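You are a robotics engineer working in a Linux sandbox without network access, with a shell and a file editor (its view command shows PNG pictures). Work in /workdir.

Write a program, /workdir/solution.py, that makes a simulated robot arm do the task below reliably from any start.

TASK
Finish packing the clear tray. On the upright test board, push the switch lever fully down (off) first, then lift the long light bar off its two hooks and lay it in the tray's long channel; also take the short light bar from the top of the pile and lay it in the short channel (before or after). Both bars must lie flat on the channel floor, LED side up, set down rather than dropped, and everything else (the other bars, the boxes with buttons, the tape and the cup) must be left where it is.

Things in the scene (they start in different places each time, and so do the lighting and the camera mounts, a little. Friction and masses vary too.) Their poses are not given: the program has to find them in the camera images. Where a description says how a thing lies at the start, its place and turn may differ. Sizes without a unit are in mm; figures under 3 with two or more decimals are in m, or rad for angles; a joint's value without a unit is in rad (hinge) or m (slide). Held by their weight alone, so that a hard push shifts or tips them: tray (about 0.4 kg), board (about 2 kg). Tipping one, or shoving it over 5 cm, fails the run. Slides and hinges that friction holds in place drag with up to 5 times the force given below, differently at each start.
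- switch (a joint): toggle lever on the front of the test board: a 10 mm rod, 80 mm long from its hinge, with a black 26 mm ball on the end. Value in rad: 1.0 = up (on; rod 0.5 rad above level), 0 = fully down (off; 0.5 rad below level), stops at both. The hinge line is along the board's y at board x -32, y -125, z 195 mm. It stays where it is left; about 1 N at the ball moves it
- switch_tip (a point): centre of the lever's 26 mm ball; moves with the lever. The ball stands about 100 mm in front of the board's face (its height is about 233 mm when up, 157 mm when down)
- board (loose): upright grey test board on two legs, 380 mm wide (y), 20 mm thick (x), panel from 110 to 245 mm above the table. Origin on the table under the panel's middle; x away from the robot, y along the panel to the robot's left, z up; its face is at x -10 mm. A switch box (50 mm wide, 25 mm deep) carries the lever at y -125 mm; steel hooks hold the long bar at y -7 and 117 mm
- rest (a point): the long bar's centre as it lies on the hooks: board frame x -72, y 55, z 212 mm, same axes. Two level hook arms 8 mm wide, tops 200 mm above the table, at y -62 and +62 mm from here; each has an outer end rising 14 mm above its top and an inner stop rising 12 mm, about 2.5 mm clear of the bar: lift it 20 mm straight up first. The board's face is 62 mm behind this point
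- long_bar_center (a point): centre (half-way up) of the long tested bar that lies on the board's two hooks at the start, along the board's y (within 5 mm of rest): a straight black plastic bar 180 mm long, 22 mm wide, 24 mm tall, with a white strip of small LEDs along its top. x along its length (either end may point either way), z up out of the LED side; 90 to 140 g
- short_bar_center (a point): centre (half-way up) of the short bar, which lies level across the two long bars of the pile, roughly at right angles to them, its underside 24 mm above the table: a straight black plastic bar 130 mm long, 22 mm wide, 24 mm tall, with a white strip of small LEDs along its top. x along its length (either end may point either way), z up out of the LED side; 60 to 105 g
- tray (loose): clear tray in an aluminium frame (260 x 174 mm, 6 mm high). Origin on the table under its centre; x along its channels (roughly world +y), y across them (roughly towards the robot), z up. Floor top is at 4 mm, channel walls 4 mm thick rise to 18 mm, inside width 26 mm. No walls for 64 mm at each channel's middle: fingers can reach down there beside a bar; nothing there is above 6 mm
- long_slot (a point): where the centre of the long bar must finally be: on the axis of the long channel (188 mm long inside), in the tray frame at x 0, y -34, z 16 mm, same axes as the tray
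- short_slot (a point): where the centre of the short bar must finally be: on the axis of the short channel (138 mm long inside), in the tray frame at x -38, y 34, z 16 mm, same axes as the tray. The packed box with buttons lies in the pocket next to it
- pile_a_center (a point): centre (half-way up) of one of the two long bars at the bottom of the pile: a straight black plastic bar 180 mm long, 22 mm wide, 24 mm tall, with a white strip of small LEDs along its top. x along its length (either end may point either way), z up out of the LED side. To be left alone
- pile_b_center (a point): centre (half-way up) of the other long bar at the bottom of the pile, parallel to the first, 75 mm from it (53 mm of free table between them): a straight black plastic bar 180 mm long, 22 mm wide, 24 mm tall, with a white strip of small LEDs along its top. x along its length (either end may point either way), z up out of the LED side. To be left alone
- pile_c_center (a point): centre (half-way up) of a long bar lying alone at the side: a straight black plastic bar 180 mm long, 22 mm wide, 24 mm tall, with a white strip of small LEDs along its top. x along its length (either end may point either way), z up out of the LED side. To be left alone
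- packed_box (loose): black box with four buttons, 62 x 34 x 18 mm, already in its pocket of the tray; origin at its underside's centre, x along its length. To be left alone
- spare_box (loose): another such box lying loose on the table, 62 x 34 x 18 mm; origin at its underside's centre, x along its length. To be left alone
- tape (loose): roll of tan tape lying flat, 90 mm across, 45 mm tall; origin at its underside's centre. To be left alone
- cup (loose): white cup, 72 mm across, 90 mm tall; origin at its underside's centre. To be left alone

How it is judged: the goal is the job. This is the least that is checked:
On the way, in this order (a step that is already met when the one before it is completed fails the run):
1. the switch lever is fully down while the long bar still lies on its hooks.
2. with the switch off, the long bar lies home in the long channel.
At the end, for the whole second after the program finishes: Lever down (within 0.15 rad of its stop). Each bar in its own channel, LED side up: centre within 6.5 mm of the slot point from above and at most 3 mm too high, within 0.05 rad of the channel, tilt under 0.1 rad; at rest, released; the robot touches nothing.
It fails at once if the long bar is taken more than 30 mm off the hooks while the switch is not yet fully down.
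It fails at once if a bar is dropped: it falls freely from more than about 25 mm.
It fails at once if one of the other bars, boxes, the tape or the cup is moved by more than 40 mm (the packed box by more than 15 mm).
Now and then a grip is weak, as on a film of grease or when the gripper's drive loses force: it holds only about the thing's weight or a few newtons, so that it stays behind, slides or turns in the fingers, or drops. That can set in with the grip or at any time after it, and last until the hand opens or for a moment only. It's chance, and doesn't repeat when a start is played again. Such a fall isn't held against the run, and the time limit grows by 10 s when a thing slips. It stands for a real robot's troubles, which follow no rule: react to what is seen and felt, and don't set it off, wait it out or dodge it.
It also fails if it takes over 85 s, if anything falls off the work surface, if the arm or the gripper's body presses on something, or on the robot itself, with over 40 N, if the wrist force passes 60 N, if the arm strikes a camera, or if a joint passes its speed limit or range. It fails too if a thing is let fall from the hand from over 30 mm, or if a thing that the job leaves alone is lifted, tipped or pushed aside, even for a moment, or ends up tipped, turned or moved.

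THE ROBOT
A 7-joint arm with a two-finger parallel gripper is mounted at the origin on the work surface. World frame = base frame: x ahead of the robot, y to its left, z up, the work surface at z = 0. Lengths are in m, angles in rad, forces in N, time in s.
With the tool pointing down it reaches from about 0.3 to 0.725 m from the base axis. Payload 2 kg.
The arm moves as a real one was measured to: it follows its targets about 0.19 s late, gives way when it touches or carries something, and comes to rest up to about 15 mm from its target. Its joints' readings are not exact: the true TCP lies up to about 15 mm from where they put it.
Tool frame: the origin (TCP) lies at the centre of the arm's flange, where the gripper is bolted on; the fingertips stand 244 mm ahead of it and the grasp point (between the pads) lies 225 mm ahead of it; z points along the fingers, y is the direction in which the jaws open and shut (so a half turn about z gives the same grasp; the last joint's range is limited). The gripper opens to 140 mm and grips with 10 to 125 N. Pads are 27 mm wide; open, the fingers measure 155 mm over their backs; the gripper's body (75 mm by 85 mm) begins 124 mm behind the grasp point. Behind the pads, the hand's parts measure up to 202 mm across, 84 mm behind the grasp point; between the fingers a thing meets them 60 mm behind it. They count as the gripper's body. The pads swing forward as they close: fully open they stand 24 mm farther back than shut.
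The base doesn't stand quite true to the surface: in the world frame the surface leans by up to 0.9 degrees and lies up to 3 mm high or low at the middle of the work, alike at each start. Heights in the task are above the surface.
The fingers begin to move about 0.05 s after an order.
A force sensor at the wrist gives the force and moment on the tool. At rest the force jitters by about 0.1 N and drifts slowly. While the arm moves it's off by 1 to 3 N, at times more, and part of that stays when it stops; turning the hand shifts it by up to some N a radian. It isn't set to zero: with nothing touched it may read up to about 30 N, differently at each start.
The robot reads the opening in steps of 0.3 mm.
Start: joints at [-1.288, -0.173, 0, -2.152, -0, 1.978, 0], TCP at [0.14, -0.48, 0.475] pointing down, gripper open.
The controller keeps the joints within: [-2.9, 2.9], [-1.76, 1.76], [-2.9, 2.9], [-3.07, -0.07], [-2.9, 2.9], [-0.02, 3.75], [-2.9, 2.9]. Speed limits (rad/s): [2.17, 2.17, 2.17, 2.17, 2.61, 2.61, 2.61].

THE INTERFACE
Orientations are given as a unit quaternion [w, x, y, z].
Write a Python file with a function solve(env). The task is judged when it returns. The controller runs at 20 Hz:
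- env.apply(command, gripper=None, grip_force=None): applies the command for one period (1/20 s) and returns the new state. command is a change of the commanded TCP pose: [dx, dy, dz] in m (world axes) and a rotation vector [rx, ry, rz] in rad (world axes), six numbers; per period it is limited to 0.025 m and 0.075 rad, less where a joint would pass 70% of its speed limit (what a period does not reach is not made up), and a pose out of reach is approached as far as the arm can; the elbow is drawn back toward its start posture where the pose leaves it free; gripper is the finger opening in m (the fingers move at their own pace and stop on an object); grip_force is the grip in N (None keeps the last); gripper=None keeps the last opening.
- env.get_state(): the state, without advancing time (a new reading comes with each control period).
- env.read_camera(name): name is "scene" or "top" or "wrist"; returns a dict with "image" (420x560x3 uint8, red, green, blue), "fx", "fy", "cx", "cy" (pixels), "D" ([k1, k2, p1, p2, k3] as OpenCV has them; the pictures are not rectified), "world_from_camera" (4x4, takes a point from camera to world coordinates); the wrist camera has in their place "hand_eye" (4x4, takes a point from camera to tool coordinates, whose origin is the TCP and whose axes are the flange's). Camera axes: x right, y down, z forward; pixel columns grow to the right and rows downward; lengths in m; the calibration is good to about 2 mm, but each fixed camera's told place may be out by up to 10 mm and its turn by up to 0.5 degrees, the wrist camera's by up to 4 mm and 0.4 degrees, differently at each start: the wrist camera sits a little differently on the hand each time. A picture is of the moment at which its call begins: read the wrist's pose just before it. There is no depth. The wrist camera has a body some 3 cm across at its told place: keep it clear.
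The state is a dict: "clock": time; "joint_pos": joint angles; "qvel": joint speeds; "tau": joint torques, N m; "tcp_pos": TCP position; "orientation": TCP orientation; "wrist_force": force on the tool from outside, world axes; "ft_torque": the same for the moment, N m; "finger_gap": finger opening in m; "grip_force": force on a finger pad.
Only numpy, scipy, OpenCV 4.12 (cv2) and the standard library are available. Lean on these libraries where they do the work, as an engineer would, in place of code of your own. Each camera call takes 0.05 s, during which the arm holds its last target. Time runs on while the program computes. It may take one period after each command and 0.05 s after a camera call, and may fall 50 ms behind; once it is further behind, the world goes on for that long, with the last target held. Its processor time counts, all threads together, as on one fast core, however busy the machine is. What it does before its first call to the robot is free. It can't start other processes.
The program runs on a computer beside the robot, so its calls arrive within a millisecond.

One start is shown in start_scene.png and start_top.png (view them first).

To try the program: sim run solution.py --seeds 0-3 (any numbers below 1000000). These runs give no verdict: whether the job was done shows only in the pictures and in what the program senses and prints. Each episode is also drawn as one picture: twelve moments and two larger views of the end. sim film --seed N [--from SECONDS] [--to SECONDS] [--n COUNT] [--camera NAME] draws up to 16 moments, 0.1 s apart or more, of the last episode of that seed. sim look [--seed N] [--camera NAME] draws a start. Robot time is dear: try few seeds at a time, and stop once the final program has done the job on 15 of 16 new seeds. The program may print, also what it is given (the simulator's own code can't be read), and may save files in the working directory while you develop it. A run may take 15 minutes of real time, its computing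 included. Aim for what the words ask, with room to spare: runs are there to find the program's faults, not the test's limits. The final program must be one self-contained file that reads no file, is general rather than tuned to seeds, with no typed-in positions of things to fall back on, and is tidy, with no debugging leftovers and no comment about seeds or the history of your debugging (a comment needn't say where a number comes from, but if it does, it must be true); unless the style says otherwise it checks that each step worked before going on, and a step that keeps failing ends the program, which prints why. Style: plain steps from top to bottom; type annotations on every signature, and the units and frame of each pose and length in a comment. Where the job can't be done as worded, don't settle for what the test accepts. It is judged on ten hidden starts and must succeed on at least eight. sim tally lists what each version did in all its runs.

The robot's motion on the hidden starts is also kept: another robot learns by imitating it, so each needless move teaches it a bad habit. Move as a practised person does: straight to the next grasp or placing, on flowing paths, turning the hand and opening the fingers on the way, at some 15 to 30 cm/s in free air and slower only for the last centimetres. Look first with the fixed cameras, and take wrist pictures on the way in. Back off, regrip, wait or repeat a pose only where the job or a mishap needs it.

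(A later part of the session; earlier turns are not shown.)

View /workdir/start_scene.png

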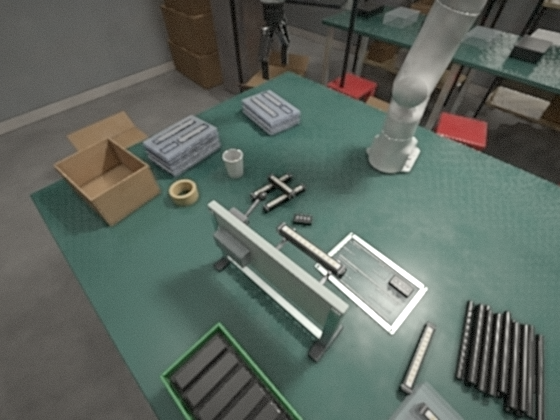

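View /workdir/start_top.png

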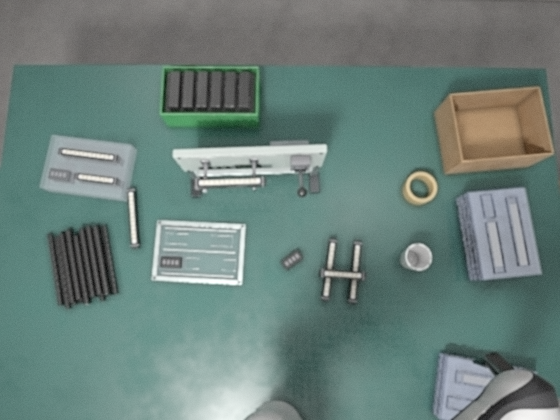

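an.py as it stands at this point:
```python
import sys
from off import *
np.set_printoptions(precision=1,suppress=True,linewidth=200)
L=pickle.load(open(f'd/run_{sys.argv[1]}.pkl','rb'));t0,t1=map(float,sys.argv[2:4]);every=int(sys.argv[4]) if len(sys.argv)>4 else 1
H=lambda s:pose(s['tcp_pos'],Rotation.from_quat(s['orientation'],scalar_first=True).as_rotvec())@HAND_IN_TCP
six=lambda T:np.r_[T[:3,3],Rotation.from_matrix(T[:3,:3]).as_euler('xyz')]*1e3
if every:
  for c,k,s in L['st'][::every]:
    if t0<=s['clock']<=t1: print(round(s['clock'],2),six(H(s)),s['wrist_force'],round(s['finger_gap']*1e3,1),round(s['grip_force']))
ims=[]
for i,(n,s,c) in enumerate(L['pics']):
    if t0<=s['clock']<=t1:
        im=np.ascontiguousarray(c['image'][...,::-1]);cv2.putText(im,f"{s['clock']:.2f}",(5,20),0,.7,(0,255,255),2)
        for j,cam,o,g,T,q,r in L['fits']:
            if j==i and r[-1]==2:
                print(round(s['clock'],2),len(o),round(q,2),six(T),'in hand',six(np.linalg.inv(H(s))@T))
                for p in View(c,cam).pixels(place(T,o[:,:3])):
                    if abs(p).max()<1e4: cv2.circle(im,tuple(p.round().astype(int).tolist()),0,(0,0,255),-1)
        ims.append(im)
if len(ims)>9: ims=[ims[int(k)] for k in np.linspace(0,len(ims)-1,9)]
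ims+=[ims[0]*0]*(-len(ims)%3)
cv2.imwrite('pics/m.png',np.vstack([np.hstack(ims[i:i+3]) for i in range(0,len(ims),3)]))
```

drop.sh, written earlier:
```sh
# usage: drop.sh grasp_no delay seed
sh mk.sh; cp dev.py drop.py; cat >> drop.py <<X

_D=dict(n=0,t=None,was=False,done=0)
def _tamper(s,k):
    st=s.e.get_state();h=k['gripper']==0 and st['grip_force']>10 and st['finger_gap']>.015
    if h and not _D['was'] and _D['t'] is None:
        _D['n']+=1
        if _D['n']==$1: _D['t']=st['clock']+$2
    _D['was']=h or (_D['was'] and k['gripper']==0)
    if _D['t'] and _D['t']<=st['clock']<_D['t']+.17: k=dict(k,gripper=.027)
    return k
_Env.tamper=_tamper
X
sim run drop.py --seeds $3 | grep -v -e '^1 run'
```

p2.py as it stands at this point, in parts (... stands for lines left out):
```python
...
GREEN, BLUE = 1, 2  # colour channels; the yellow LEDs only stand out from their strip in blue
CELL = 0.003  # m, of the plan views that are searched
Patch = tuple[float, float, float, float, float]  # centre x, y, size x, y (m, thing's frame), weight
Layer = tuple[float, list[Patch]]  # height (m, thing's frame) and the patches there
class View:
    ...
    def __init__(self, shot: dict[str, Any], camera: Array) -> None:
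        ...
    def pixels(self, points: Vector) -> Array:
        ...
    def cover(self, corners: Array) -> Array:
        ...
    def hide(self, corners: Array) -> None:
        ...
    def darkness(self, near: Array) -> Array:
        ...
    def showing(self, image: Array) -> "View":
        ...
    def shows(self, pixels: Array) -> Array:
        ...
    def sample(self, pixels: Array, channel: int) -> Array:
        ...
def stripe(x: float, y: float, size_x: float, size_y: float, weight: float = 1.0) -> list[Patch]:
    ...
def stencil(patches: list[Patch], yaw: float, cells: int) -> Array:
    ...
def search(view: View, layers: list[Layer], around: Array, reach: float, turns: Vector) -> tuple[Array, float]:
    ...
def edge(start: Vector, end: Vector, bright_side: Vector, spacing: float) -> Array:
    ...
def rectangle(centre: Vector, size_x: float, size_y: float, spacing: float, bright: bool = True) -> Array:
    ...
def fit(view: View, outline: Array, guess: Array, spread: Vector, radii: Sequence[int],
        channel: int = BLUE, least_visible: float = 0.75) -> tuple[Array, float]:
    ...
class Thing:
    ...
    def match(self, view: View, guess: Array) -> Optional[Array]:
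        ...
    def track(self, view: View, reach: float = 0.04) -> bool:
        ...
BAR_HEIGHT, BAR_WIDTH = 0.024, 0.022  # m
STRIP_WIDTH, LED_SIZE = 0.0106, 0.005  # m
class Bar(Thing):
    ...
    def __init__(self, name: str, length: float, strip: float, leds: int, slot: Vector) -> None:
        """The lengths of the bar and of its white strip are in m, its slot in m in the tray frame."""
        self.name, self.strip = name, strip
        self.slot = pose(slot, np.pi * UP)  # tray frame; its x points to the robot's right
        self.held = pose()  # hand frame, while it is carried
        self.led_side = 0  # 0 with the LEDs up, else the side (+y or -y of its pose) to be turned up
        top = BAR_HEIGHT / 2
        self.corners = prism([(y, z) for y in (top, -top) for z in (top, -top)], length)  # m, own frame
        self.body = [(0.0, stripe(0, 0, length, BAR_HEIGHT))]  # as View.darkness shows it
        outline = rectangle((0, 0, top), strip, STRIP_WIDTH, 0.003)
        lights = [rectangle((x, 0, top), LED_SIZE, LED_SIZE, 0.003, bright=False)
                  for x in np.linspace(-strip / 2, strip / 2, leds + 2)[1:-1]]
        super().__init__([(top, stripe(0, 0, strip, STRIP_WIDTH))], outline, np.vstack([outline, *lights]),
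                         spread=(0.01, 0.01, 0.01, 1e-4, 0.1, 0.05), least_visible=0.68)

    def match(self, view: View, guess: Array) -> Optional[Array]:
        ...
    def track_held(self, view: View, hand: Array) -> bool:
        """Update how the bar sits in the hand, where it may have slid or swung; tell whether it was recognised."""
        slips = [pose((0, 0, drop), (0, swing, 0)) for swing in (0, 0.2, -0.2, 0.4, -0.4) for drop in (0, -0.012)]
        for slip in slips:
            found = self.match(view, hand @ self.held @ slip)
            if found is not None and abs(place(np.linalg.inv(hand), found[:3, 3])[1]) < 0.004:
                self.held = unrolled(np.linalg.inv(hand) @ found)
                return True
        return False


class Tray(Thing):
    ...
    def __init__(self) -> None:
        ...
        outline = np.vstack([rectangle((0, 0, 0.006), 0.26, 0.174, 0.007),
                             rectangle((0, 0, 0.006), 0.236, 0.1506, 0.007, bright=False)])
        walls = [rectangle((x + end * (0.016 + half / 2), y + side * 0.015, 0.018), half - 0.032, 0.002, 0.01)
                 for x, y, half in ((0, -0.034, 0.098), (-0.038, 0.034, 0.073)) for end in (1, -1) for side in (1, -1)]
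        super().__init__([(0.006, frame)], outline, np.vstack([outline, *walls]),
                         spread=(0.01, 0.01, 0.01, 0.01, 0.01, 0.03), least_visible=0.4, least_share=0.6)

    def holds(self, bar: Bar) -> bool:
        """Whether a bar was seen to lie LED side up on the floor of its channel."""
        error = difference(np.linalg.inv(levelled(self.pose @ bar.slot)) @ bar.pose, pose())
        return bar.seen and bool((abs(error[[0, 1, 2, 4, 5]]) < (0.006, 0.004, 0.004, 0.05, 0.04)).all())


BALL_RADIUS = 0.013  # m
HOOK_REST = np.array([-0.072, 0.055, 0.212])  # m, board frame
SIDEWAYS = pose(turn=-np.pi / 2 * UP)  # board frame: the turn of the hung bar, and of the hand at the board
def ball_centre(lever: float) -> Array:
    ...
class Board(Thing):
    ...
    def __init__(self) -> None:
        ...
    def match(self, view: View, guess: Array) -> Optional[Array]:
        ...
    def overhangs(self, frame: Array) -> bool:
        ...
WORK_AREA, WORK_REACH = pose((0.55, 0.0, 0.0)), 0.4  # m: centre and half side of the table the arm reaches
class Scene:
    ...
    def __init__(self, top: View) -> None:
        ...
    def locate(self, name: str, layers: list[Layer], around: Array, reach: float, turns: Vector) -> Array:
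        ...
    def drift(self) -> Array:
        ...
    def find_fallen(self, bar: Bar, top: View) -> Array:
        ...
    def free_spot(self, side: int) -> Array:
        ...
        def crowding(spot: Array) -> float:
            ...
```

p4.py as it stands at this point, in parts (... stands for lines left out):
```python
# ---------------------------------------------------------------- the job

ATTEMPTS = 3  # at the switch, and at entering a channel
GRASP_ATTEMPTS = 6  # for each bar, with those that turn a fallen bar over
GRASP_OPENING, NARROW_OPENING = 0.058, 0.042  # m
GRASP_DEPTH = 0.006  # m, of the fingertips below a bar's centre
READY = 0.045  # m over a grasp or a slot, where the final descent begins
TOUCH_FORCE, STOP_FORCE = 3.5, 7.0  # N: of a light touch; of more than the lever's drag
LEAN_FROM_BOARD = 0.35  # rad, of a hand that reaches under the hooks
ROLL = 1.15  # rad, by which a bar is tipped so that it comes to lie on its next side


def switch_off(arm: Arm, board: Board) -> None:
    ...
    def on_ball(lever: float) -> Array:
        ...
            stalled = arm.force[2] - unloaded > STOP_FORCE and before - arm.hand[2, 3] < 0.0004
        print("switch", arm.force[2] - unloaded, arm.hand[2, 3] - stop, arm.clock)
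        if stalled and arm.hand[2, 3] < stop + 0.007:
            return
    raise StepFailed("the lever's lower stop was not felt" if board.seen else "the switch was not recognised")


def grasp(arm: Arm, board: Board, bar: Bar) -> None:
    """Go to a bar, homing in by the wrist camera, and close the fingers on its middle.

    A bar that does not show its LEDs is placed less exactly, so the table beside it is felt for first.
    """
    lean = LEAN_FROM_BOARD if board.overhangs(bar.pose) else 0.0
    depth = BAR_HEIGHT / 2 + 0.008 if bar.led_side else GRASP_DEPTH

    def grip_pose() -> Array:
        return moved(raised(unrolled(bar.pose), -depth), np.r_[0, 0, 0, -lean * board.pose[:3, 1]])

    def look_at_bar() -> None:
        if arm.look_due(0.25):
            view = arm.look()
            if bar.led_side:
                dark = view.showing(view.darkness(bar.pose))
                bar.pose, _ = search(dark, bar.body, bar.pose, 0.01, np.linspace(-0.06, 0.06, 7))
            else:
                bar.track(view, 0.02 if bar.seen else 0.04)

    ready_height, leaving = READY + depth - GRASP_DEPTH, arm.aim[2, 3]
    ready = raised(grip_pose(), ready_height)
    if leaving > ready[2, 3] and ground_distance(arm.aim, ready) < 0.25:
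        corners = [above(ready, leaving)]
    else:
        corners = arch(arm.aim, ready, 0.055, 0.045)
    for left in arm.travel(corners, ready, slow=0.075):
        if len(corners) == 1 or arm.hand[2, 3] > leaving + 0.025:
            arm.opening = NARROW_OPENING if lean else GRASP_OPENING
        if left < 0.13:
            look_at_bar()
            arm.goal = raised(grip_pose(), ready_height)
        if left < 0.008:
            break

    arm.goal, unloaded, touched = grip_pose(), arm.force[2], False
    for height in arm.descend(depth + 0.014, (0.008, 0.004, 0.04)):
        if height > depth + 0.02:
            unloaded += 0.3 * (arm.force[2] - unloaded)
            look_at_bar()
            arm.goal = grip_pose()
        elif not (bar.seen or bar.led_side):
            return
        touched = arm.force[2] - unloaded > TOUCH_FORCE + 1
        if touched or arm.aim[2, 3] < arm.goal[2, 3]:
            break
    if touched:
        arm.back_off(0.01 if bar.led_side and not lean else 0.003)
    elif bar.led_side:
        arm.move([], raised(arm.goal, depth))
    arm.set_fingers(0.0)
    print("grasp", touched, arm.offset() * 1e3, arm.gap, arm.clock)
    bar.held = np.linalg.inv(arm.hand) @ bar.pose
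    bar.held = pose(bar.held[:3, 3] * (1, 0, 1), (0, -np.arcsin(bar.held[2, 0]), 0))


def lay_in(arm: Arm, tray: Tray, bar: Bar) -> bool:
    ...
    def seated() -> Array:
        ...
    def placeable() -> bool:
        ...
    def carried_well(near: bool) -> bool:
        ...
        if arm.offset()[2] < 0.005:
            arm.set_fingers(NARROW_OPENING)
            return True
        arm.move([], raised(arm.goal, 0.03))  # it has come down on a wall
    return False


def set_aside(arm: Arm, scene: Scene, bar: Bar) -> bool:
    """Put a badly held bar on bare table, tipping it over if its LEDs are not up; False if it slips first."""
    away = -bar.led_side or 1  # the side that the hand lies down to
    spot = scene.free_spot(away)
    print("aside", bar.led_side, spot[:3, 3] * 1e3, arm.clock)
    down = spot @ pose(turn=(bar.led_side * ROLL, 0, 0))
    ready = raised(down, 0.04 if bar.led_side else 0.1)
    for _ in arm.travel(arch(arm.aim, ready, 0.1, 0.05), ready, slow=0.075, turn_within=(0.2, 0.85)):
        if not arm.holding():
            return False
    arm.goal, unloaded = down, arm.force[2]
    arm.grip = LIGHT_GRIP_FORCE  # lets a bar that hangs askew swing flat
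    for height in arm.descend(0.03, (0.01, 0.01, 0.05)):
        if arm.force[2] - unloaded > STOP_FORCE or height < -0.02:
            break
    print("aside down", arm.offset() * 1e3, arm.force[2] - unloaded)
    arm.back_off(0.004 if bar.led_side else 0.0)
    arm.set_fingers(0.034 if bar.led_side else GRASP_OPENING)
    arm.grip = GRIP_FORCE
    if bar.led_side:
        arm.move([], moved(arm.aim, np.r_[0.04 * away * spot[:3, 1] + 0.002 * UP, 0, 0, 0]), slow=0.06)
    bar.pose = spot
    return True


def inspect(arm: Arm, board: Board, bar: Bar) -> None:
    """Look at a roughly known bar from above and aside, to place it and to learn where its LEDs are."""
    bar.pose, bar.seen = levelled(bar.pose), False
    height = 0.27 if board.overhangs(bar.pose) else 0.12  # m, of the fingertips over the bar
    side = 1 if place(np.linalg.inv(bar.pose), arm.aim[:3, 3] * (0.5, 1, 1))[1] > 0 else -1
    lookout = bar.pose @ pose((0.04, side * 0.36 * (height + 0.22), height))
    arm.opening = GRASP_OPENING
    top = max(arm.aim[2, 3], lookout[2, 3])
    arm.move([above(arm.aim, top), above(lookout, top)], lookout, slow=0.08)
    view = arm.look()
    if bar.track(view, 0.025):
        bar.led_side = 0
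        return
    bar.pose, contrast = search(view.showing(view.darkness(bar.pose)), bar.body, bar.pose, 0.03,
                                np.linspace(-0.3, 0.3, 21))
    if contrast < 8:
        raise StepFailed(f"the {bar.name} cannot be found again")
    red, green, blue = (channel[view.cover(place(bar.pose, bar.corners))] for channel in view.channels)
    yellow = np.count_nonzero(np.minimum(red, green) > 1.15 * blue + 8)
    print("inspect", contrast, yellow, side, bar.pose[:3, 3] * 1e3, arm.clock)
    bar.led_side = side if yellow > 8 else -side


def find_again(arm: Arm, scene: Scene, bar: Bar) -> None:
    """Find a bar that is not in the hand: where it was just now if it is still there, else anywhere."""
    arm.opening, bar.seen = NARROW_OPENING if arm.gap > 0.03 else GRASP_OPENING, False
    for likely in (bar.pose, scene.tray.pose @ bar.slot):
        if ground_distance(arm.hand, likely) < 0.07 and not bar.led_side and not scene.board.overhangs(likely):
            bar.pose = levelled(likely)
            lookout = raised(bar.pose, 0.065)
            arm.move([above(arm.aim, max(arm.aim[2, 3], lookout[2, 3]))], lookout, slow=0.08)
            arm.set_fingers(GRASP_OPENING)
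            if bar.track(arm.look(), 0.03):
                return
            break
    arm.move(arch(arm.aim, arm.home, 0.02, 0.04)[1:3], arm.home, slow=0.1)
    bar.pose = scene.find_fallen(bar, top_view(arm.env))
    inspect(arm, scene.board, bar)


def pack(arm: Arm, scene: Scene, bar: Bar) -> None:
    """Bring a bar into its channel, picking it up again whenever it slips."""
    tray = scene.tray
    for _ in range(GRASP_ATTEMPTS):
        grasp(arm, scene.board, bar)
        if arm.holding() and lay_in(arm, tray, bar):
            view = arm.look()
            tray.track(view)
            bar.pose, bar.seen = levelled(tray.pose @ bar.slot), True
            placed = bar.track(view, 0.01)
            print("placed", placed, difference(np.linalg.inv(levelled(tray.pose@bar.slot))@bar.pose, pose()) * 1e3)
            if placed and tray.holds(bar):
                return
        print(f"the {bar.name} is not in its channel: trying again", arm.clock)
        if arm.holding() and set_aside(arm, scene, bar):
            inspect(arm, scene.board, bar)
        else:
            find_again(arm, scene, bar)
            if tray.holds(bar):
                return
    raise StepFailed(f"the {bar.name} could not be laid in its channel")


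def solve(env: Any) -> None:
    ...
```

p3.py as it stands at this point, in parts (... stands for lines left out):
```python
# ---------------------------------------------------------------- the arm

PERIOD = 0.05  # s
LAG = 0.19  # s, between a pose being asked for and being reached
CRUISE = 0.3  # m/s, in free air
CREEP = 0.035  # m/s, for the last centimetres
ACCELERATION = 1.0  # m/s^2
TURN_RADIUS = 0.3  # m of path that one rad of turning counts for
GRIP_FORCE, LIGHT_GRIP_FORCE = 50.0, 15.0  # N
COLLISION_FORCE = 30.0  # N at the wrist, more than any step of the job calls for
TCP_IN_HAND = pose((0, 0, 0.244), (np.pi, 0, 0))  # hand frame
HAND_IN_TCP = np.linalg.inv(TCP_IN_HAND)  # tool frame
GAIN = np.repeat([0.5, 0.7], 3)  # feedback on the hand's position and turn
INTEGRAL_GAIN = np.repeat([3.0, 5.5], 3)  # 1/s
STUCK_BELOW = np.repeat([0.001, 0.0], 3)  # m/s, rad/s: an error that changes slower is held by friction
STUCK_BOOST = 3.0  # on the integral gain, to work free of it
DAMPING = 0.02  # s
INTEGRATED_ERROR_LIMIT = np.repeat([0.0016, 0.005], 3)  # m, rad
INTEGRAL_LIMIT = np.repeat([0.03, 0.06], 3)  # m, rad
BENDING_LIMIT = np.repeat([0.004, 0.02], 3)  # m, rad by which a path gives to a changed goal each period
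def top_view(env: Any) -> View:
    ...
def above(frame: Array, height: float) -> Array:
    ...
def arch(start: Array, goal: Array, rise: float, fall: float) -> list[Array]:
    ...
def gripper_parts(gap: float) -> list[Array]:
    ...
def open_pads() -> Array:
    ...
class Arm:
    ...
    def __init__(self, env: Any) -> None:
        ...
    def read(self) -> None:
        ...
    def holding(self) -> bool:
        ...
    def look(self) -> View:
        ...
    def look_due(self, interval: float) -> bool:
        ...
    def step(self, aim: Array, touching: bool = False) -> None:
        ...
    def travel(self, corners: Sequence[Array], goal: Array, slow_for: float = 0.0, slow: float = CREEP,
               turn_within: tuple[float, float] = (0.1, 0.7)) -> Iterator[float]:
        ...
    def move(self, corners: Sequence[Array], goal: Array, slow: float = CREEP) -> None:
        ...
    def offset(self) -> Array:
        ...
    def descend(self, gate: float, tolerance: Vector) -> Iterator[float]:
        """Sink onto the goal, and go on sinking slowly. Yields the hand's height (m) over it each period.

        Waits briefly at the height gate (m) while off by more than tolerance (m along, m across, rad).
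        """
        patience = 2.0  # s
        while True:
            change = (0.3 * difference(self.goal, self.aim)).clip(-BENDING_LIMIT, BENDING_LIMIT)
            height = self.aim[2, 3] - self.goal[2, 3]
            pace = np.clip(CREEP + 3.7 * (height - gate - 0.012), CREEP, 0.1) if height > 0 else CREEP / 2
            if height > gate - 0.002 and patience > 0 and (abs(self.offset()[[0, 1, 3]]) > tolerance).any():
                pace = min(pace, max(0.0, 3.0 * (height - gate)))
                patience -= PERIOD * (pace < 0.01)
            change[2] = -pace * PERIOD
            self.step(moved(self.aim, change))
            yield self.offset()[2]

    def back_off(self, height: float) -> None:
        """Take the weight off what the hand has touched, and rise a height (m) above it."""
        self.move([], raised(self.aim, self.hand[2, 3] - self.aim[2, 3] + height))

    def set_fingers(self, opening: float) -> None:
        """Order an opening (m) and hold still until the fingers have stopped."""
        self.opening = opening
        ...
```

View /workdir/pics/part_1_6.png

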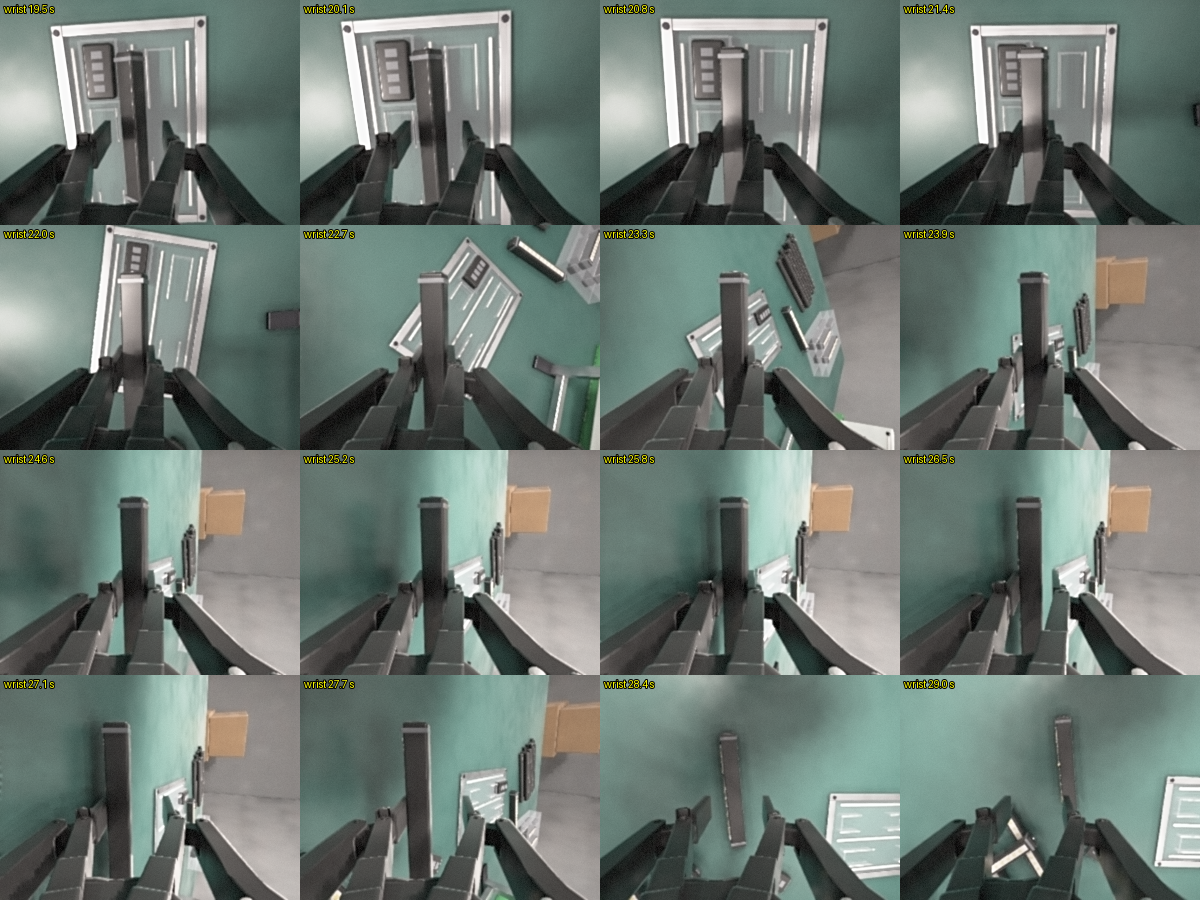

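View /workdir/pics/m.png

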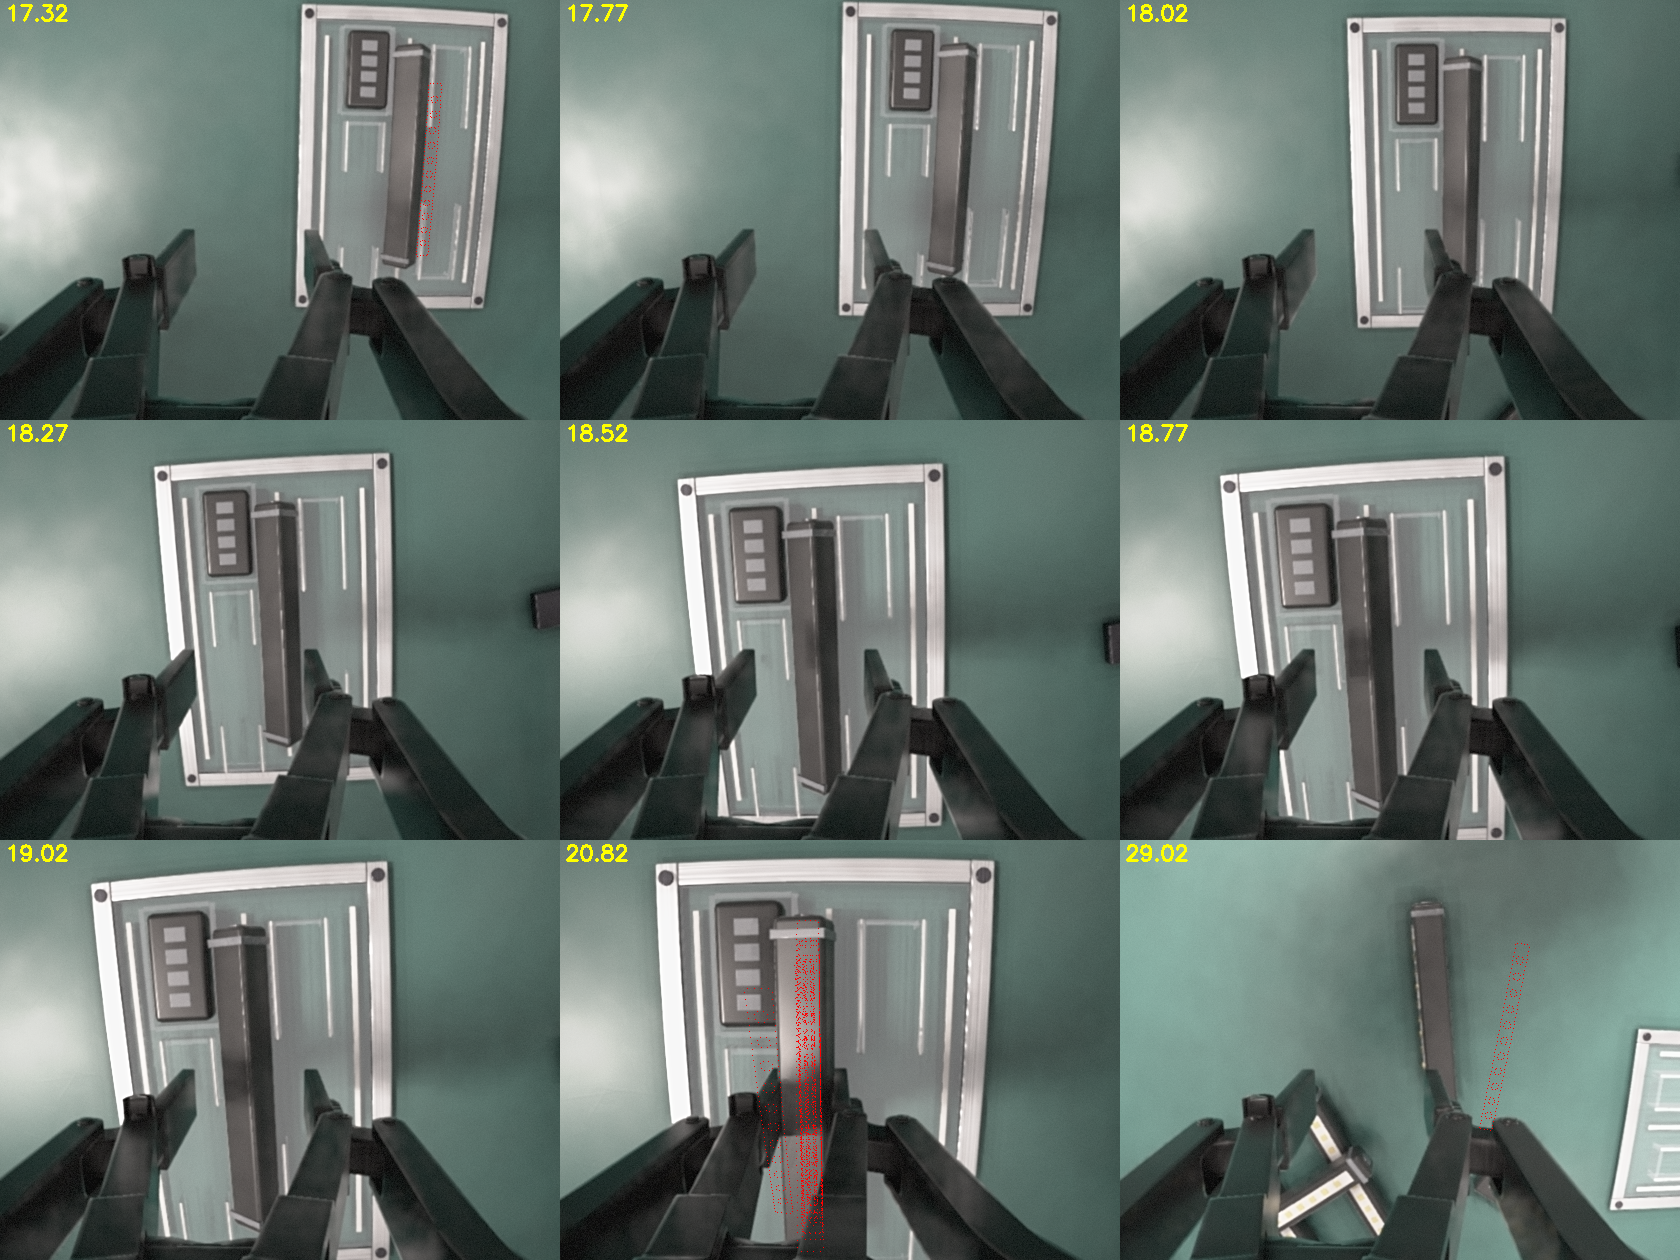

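```bash
cd /workdir; python3 - <<'E'
s=open('p2.py').read()
s=s.replace("for drop in (0, -0.012)]","for drop in (0, -0.012, 0.012)]")
s=s.replace('''        top = BAR_HEIGHT / 2
        self.corners''','''        self.tippable = False  # held by its top edges only, so that a finger can be drawn out from under it
        top = BAR_HEIGHT / 2
        self.corners''')
s=s.replace('''    def holds(self, bar''','''    def near(self, frame: Array) -> bool:
        """Whether a bar centred at a pose may well be resting on the tray."""
        return bool((abs(place(np.linalg.inv(self.pose), frame[:3, 3])[:2]) < (0.19, 0.12)).all())

    def holds(self, bar''')
open('p2.py','w').write(s)
s=open('p4.py').read()
s=s.replace("def grasp(arm: Arm, board: Board, bar: Bar)","def grasp(arm: Arm, scene: Scene, bar: Bar)").replace("grasp(arm, scene.board, bar)","grasp(arm, scene, bar)")
s=s.replace("    lean = LEAN_FROM_BOARD if board.overhangs(bar.pose)","    lean = LEAN_FROM_BOARD if scene.board.overhangs(bar.pose)").replace("-lean * board.pose","-lean * scene.board.pose")
s=s.replace('''    if touched:
        arm.back_off(0.01 if bar.led_side and not lean else 0.003)
''','''    bar.tippable = bool(touched and bar.led_side and not lean and not scene.tray.near(bar.pose))
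    if touched:
        arm.back_off(BAR_WIDTH - TIPPING_DEPTH if bar.tippable else 0.003)
''')
s=s.replace("READY = 0.045","TIPPING_DEPTH = 0.007  # m, of the fingertips below the top of a bar that is to be tipped over\nREADY = 0.045")
a=s.index('def set_aside');b=s.index('def pack')
s=s[:a]+'''def set_aside(arm: Arm, scene: Scene, bar: Bar) -> bool:
    """Put the held bar on bare table, tipping it over if called for; False if it slips on the way."""
    tip = bar.led_side if bar.tippable else 0
    spot = scene.free_spot(-tip or 1)
    print("aside", bar.led_side, tip, spot[:3, 3] * 1e3, arm.clock)
    down = spot @ pose(turn=(tip * ROLL, 0, 0))
    ready = raised(down, READY if bar.led_side else 0.1)
    for _ in arm.travel(arch(arm.aim, ready, 0.1, 0.04), ready, slow=0.075, turn_within=(0.15, 0.85)):
        if not arm.holding():
            return False
    arm.goal, unloaded = down, arm.force[2]
    if not tip:
        arm.grip = LIGHT_GRIP_FORCE  # lets a bar that hangs askew swing flat
    for height in arm.descend(0.02, (0.01, 0.01, 0.05)):
        if arm.force[2] - unloaded > (TOUCH_FORCE if tip else STOP_FORCE) or height < -0.02:
            break
    print("aside down", arm.offset() * 1e3, arm.force[2] - unloaded)
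    arm.back_off(0.002 if tip else 0.0)
    arm.grip = GRIP_FORCE
    arm.set_fingers(TIPPING_OPENING if tip else NARROW_OPENING)
    clear = -0.04 * tip * spot[:3, 1] + 0.002 * UP if tip else 0.04 * UP
    arm.move([], pose(clear) @ arm.aim, slow=0.08)
    bar.pose = spot
    return True


def inspect(arm: Arm, board: Board, bar: Bar) -> bool:
    """Look at a roughly known bar from above and aside to learn where its LEDs are; False if it is not there."""
    bar.pose, bar.seen, bar.led_side = levelled(bar.pose), False, 0
    height = 0.27 if board.overhangs(bar.pose) else 0.12  # m, of the fingertips over the bar
    side = 1 if place(np.linalg.inv(bar.pose), arm.aim[:3, 3] * (0.8, 1, 1))[1] > 0 else -1
    lookout = bar.pose @ pose((0.045, side * 0.36 * (height + 0.22), height))
    top = max(arm.aim[2, 3], lookout[2, 3])
    for _ in arm.travel([above(arm.aim, top), above(lookout, top)], lookout, slow=0.08, turn_within=(0.15, 0.9)):
        pass
    view = arm.look()
    if bar.track(view, 0.025):
        return True
    dark = view.showing(view.darkness(bar.pose))
    found, contrast = search(dark, bar.body, bar.pose, 0.04, np.linspace(-0.3, 0.3, 21))
    if contrast < 12:
        return False
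    bar.pose = found
    if not bar.track(view, 0.015):
        red, green, blue = (channel[view.cover(place(bar.pose, bar.corners))] for channel in view.channels)
        yellow = np.count_nonzero(np.minimum(red, green) > 1.15 * blue + 8)
        print("inspect", contrast, yellow, side, bar.pose[:3, 3] * 1e3, arm.clock)
        bar.led_side = side if yellow > 8 else -side
    return True


def find_again(arm: Arm, scene: Scene, bar: Bar) -> None:
    """Find a bar that is not in the hand: close below it if it is there, else by the top camera."""
    if arm.opening == 0:
        arm.opening = GRASP_OPENING
    bar.seen = False
    likely = min(bar.pose, scene.tray.pose @ bar.slot, key=lambda spot: ground_distance(arm.hand, spot))
    if ground_distance(arm.hand, likely) < 0.07 and not bar.led_side and not scene.board.overhangs(likely):
        bar.pose = levelled(likely)
        lookout = raised(bar.pose, 0.065)
        arm.move([above(arm.aim, max(arm.aim[2, 3], lookout[2, 3]))], lookout, slow=0.08)
        arm.set_fingers(GRASP_OPENING)
        if bar.track(arm.look(), 0.03):
            return
    arm.move(arch(arm.aim, arm.home, 0.02, 0.04)[1:3], arm.home, slow=0.1)
    bar.pose = scene.find_fallen(bar, top_view(arm.env))
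    if not inspect(arm, scene.board, bar):
        raise StepFailed(f"the {bar.name} cannot be found again")


'''+s[b:]
s=s.replace('''        if arm.holding() and set_aside(arm, scene, bar):
            inspect(arm, scene.board, bar)
        else:
''','''        if not (arm.holding() and set_aside(arm, scene, bar) and inspect(arm, scene.board, bar)):
''').replace("GRASP_OPENING, NARROW_OPENING = 0.058, 0.042","GRASP_OPENING, NARROW_OPENING, TIPPING_OPENING = 0.058, 0.042, 0.03")
open('p4.py','w').write(s)
E
sed -i 's/^ims+=/if not ims: sys.exit()\nims+=/' an.py; sh drop.sh 1 1.5 6
```

```text
seed 6: ran (43.23 s, 0.23 s of it while the program computed)
  peaks (forces smoothed over 0.04 s; joint_speed as a share of its limit): {'wrist_N': 21.55, 'joint_speed': 0.55}
  printed:
    switch 8.192678485701979 0.0008365843803092021 5.0333
    grasp False [ 2.5 -0.1  1.5 -3.2] 0.019592 8.5333
    unseen 10.1833
    the long bar is not in its channel: trying again 10.3833
    fallen 28.51613998413086 [391. 159.  12.] 1.3199999999999998
    inspect 45.50799560546875 0 -1 [418.4 187.9  10.7] 17.2833
    grasp True [-1.1  1.6  0.4 -8.7] 0.02054 20.7833
    the long bar is not in its channel: trying again 20.7833
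    aside 1 0 [276.5 327.9  10.7] 20.7833
    aside down [  0.7   0.1 -10.    0.1] 8.192889970129173
    inspect 29.992876052856445 0 1 [270.5 315.9  10.7] 28.7833
    grasp True [ 5.  -1.6 -6.2  2.1] 0.019592 32.5833
    the long bar is not in its channel: trying again 32.5833
    aside -1 -1 [276.5 327.9  10.7] 32.5833
    aside down [-0.3 -2.2  3.8  1.6] 7.213222341322913
    inspect 23.697675704956055 0 1 [264.5 336.9  10.7] 38.9833
    stopped: the hand has run into something
    log 9a185d t 41.9333
seed 6 drawn, picture: /workdir/pics/film_26_6.png
```

```bash
cd /workdir; python3 an.py 9a185d 38.9 42 3 | cut -c1-130; python3 an.py 9a185d 28 42 0 >/dev/null; sim film --seed 6 --from 32 --to 42 --n 16 --camera wrist
```

View /workdir/pics/part_2_6.png

View /workdir/pics/m.png

```text
38.98 [203.  423.1 131.9  12.   -3.9 903.4] [-10.3  16.1   1.2] 30.0 0
39.18 [203.  435.4 130.5   9.3  -3.6 907.9] [-10.4  16.7   2.5] 39.8 0
39.33 [205.4 436.1 127.6   3.1   0.5 906.1] [-10.5  17.8   1.9] 58.1 0
39.53 [220.4 421.  124.3   3.3   8.8 873.3] [-8.9 17.4  2.5] 58.1 0
39.73 [240.2 389.9 116.3   6.3  11.1 824.6] [-10.3  16.1   0.3] 58.1 0
39.88 [252.1 366.7 106.1   9.6   6.3 788.3] [-10.3  17.8   3.3] 58.1 0
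40.08 [258.8 345.2  84.2  12.1   1.9 770.2] [-9.7 16.3  2.1] 58.1 0
40.28 [266.5 340.6  65.    5.2  -6.8 805.6] [-10.3  15.9   2.8] 58.1 0
40.48 [273.4 342.9  47.4  -0.7  -2.9 856.8] [-10.4  15.7   2.1] 58.1 0
40.63 [277.6 344.5  38.8  -3.7   3.4 869.5] [-8.9 17.2  2.2] 58.1 0
40.83 [279.2 344.7  32.9  -3.9   3.7 876.7] [-9.9 16.6  1.6] 58.1 0
41.03 [279.4 344.2  29.3  -0.4  -0.4 870.6] [-9.6 16.8  1.5] 58.1 0
41.18 [278.2 342.2  24.8  -0.1   0.1 871.2] [-9.6 16.5  1.7] 58.1 0
41.33 [276.7 340.9  19.2   0.1   0.3 870.8] [-9.8 17.1  1.9] 58.1 0
41.48 [276.1 340.2  13.8   0.1   0.2 870.4] [-10.1  16.3   0.8] 58.1 0
41.63 [276.4 339.9   8.6   0.3  -0.3 870. ] [-10.   16.9   2. ] 58.1 0
41.78 [276.7 339.9   3.2   0.3  -0.2 869.9] [-9.7 16.8  3.1] 58.1 0
41.93 [276.8 340.1  -2.2  -0.1  -0.1 870. ] [-16.    7.   39.4] 58.1 21
38.98 196 0.24 [292.7 341.5   9.8   0.1  18.1 832. ] in hand [  -9.1 -122.4 -120.6  -12.2   21.1  -71.6]
38.98 196 0.3 [243.3 375.  134.8 -31.  401.  686.3] in hand [ -12.9  -61.4    3.7  -44.7  402.2 -222.5]
picture: /workdir/pics/part_2_6.png
```

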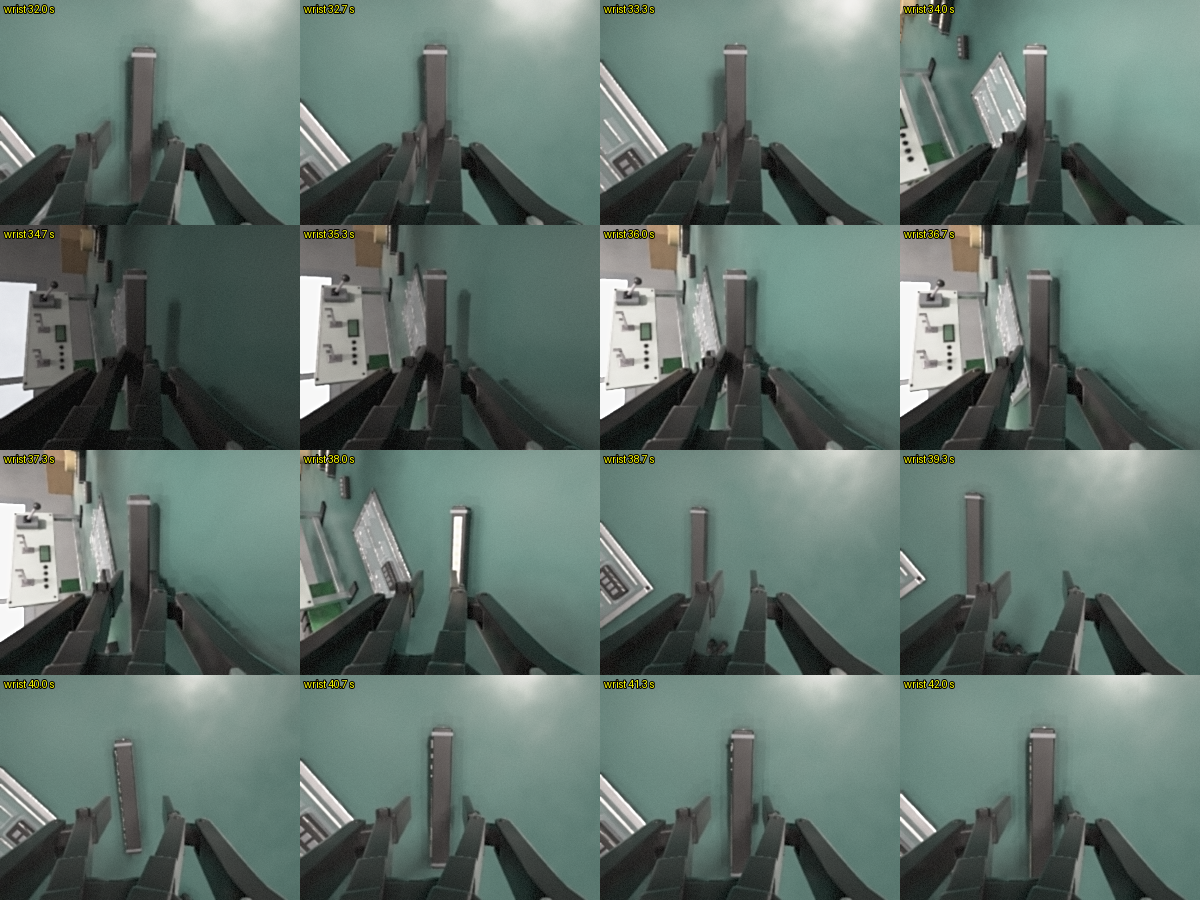

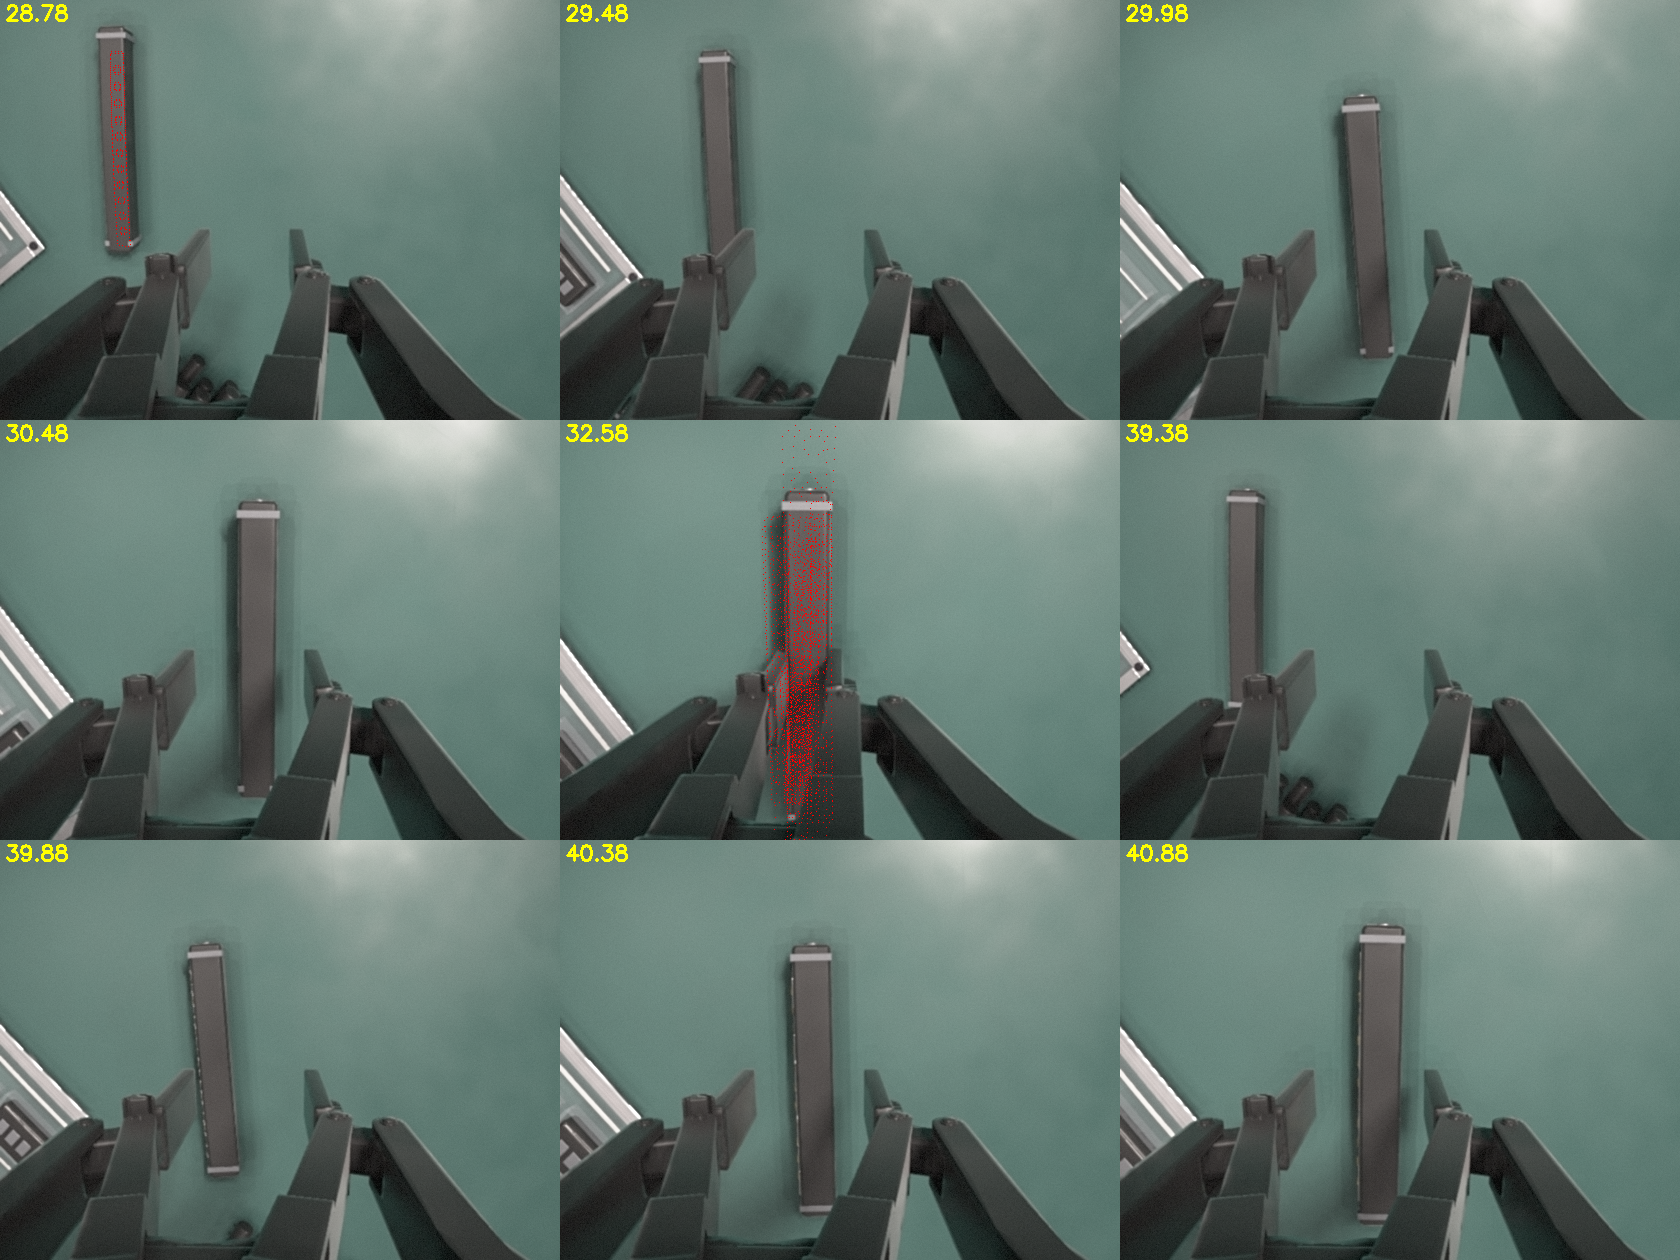

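```bash
cd /workdir; python3 - <<'E'
s=open('p3.py').read()
s=s.replace("if height > 0 else CREEP / 2","if height > 0 else FEELING").replace("ACCELERATION = 1.0","FEELING = 0.014  # m/s, where a touch is expected\nACCELERATION = 1.0")
s=s.replace('''        self.move([], raised(self.aim, self.hand[2, 3] - self.aim[2, 3] + height))
''','''        self.move([], raised(self.aim, self.hand[2, 3] - self.aim[2, 3] + height))
        deadline = self.clock + 1.5
        while self.offset()[2] < -0.0015 and self.clock < deadline:
            self.step(self.goal)
''')
open('p3.py','w').write(s)
s=open('p4.py').read()
s=s.replace("    depth = BAR_HEIGHT / 2 + 0.008 if bar.led_side else GRASP_DEPTH\n","    depth = GRASP_DEPTH - 0.4 * lean * NARROW_OPENING  # the lower finger of a leaning hand must clear the table\n")
s=s.replace("ready_height, leaving = READY + depth - GRASP_DEPTH, arm.aim[2, 3]\n    ready = raised(grip_pose(), ready_height)","ready, leaving = raised(grip_pose(), READY), arm.aim[2, 3]").replace("ready_height","READY")
s=s.replace("arm.descend(depth + 0.014,","arm.descend(0.02,").replace("height > depth + 0.02:","height > 0.026:")
s=s.replace("if touched or arm.aim[2, 3] < arm.goal[2, 3]:","if touched or (height < -0.014 if bar.led_side else arm.aim[2, 3] < arm.goal[2, 3]):")
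s=s.replace("        arm.move([], raised(arm.goal, depth))","        arm.back_off(0.014)")
s=s.replace("down = spot @ pose(turn=(tip * ROLL, 0, 0))","down = raised(spot, 0.008 * abs(tip)) @ pose(turn=(tip * ROLL, 0, 0))")
s=s.replace("arm.back_off(0.002 if tip else 0.0)","arm.back_off(0.0015 * abs(tip))")
open('p4.py','w').write(s)
E
sh drop.sh 1 1.5 6
```

```text
seed 6: ran (79.79 s, 0.29 s of it while the program computed)
  peaks (forces smoothed over 0.04 s; joint_speed as a share of its limit): {'wrist_N': 11.03, 'joint_speed': 0.53}
  printed:
    switch 7.000810160419596 0.000993837700128286 4.975
    grasp False [ 0.  -0.3  0.4 -5.8] 0.019592 8.475
    unseen 10.125
    the long bar is not in its channel: trying again 10.325
    fallen 35.265586853027344 [439. 201.  12.] 1.4999999999999998
    inspect 30.192737579345703 0 -1 [457.3 193.9  10.6] 17.275
    grasp True [-2.4  0.3  0.9  2.3] 0.02844 21.475
    the long bar is not in its channel: trying again 21.475
    aside 1 0 [276.4 327.9  10.6] 21.475
    aside down [  0.1  -0.2 -10.2   0. ] 13.060875177873246
    inspect 26.534555435180664 0 1 [270.4 321.9  10.6] 29.525
    grasp True [ 0.8  0.   1.1 -0.6] 0.020856 35.075
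    the long bar is not in its channel: trying again 35.075
    aside -1 -1 [276.4 327.9  10.6] 35.075
    aside down [-1.2 -1.3 -3.  -2. ] 4.294520882412043
    inspect 28.790903091430664 0 1 [291.4 309.9  10.6] 41.625
    grasp True [0.6 0.4 0.8 1. ] 0.020856 47.075
    the long bar is not in its channel: trying again 47.075
    aside -1 -1 [276.4 327.9  10.6] 47.075
    aside down [ 0.5 -0.8 -3.  -1.7] 3.5209745597059947
    inspect 28.41164207458496 0 1 [291.4 309.9  10.6] 53.675
    grasp True [ 0.7 -0.1  1.  -0.3] 0.020856 59.225
    the long bar is not in its channel: trying again 59.225
    aside -1 -1 [276.4 327.9  10.6] 59.225
    aside down [ 0.5 -0.7 -3.  -1.5] 3.811768620900196
    inspect 28.25910186767578 0 1 [291.4 309.9  10.6] 65.875
    grasp True [ 0.7 -0.   1.1  0.4] 0.020856 71.375
    the long bar is not in its channel: trying again 71.375
    aside -1 -1 [276.4 327.9  10.6] 71.375
    aside down [ 0.1 -0.4 -3.  -3.7] 3.66978934760562
    inspect 28.11180877685547 0 1 [291.4 309.9  10.6] 78.375
    stopped: the long bar could not be laid in its channel
    log 9a185d t 78.425
seed 6 drawn, picture: /workdir/pics/film_27_6.png
```

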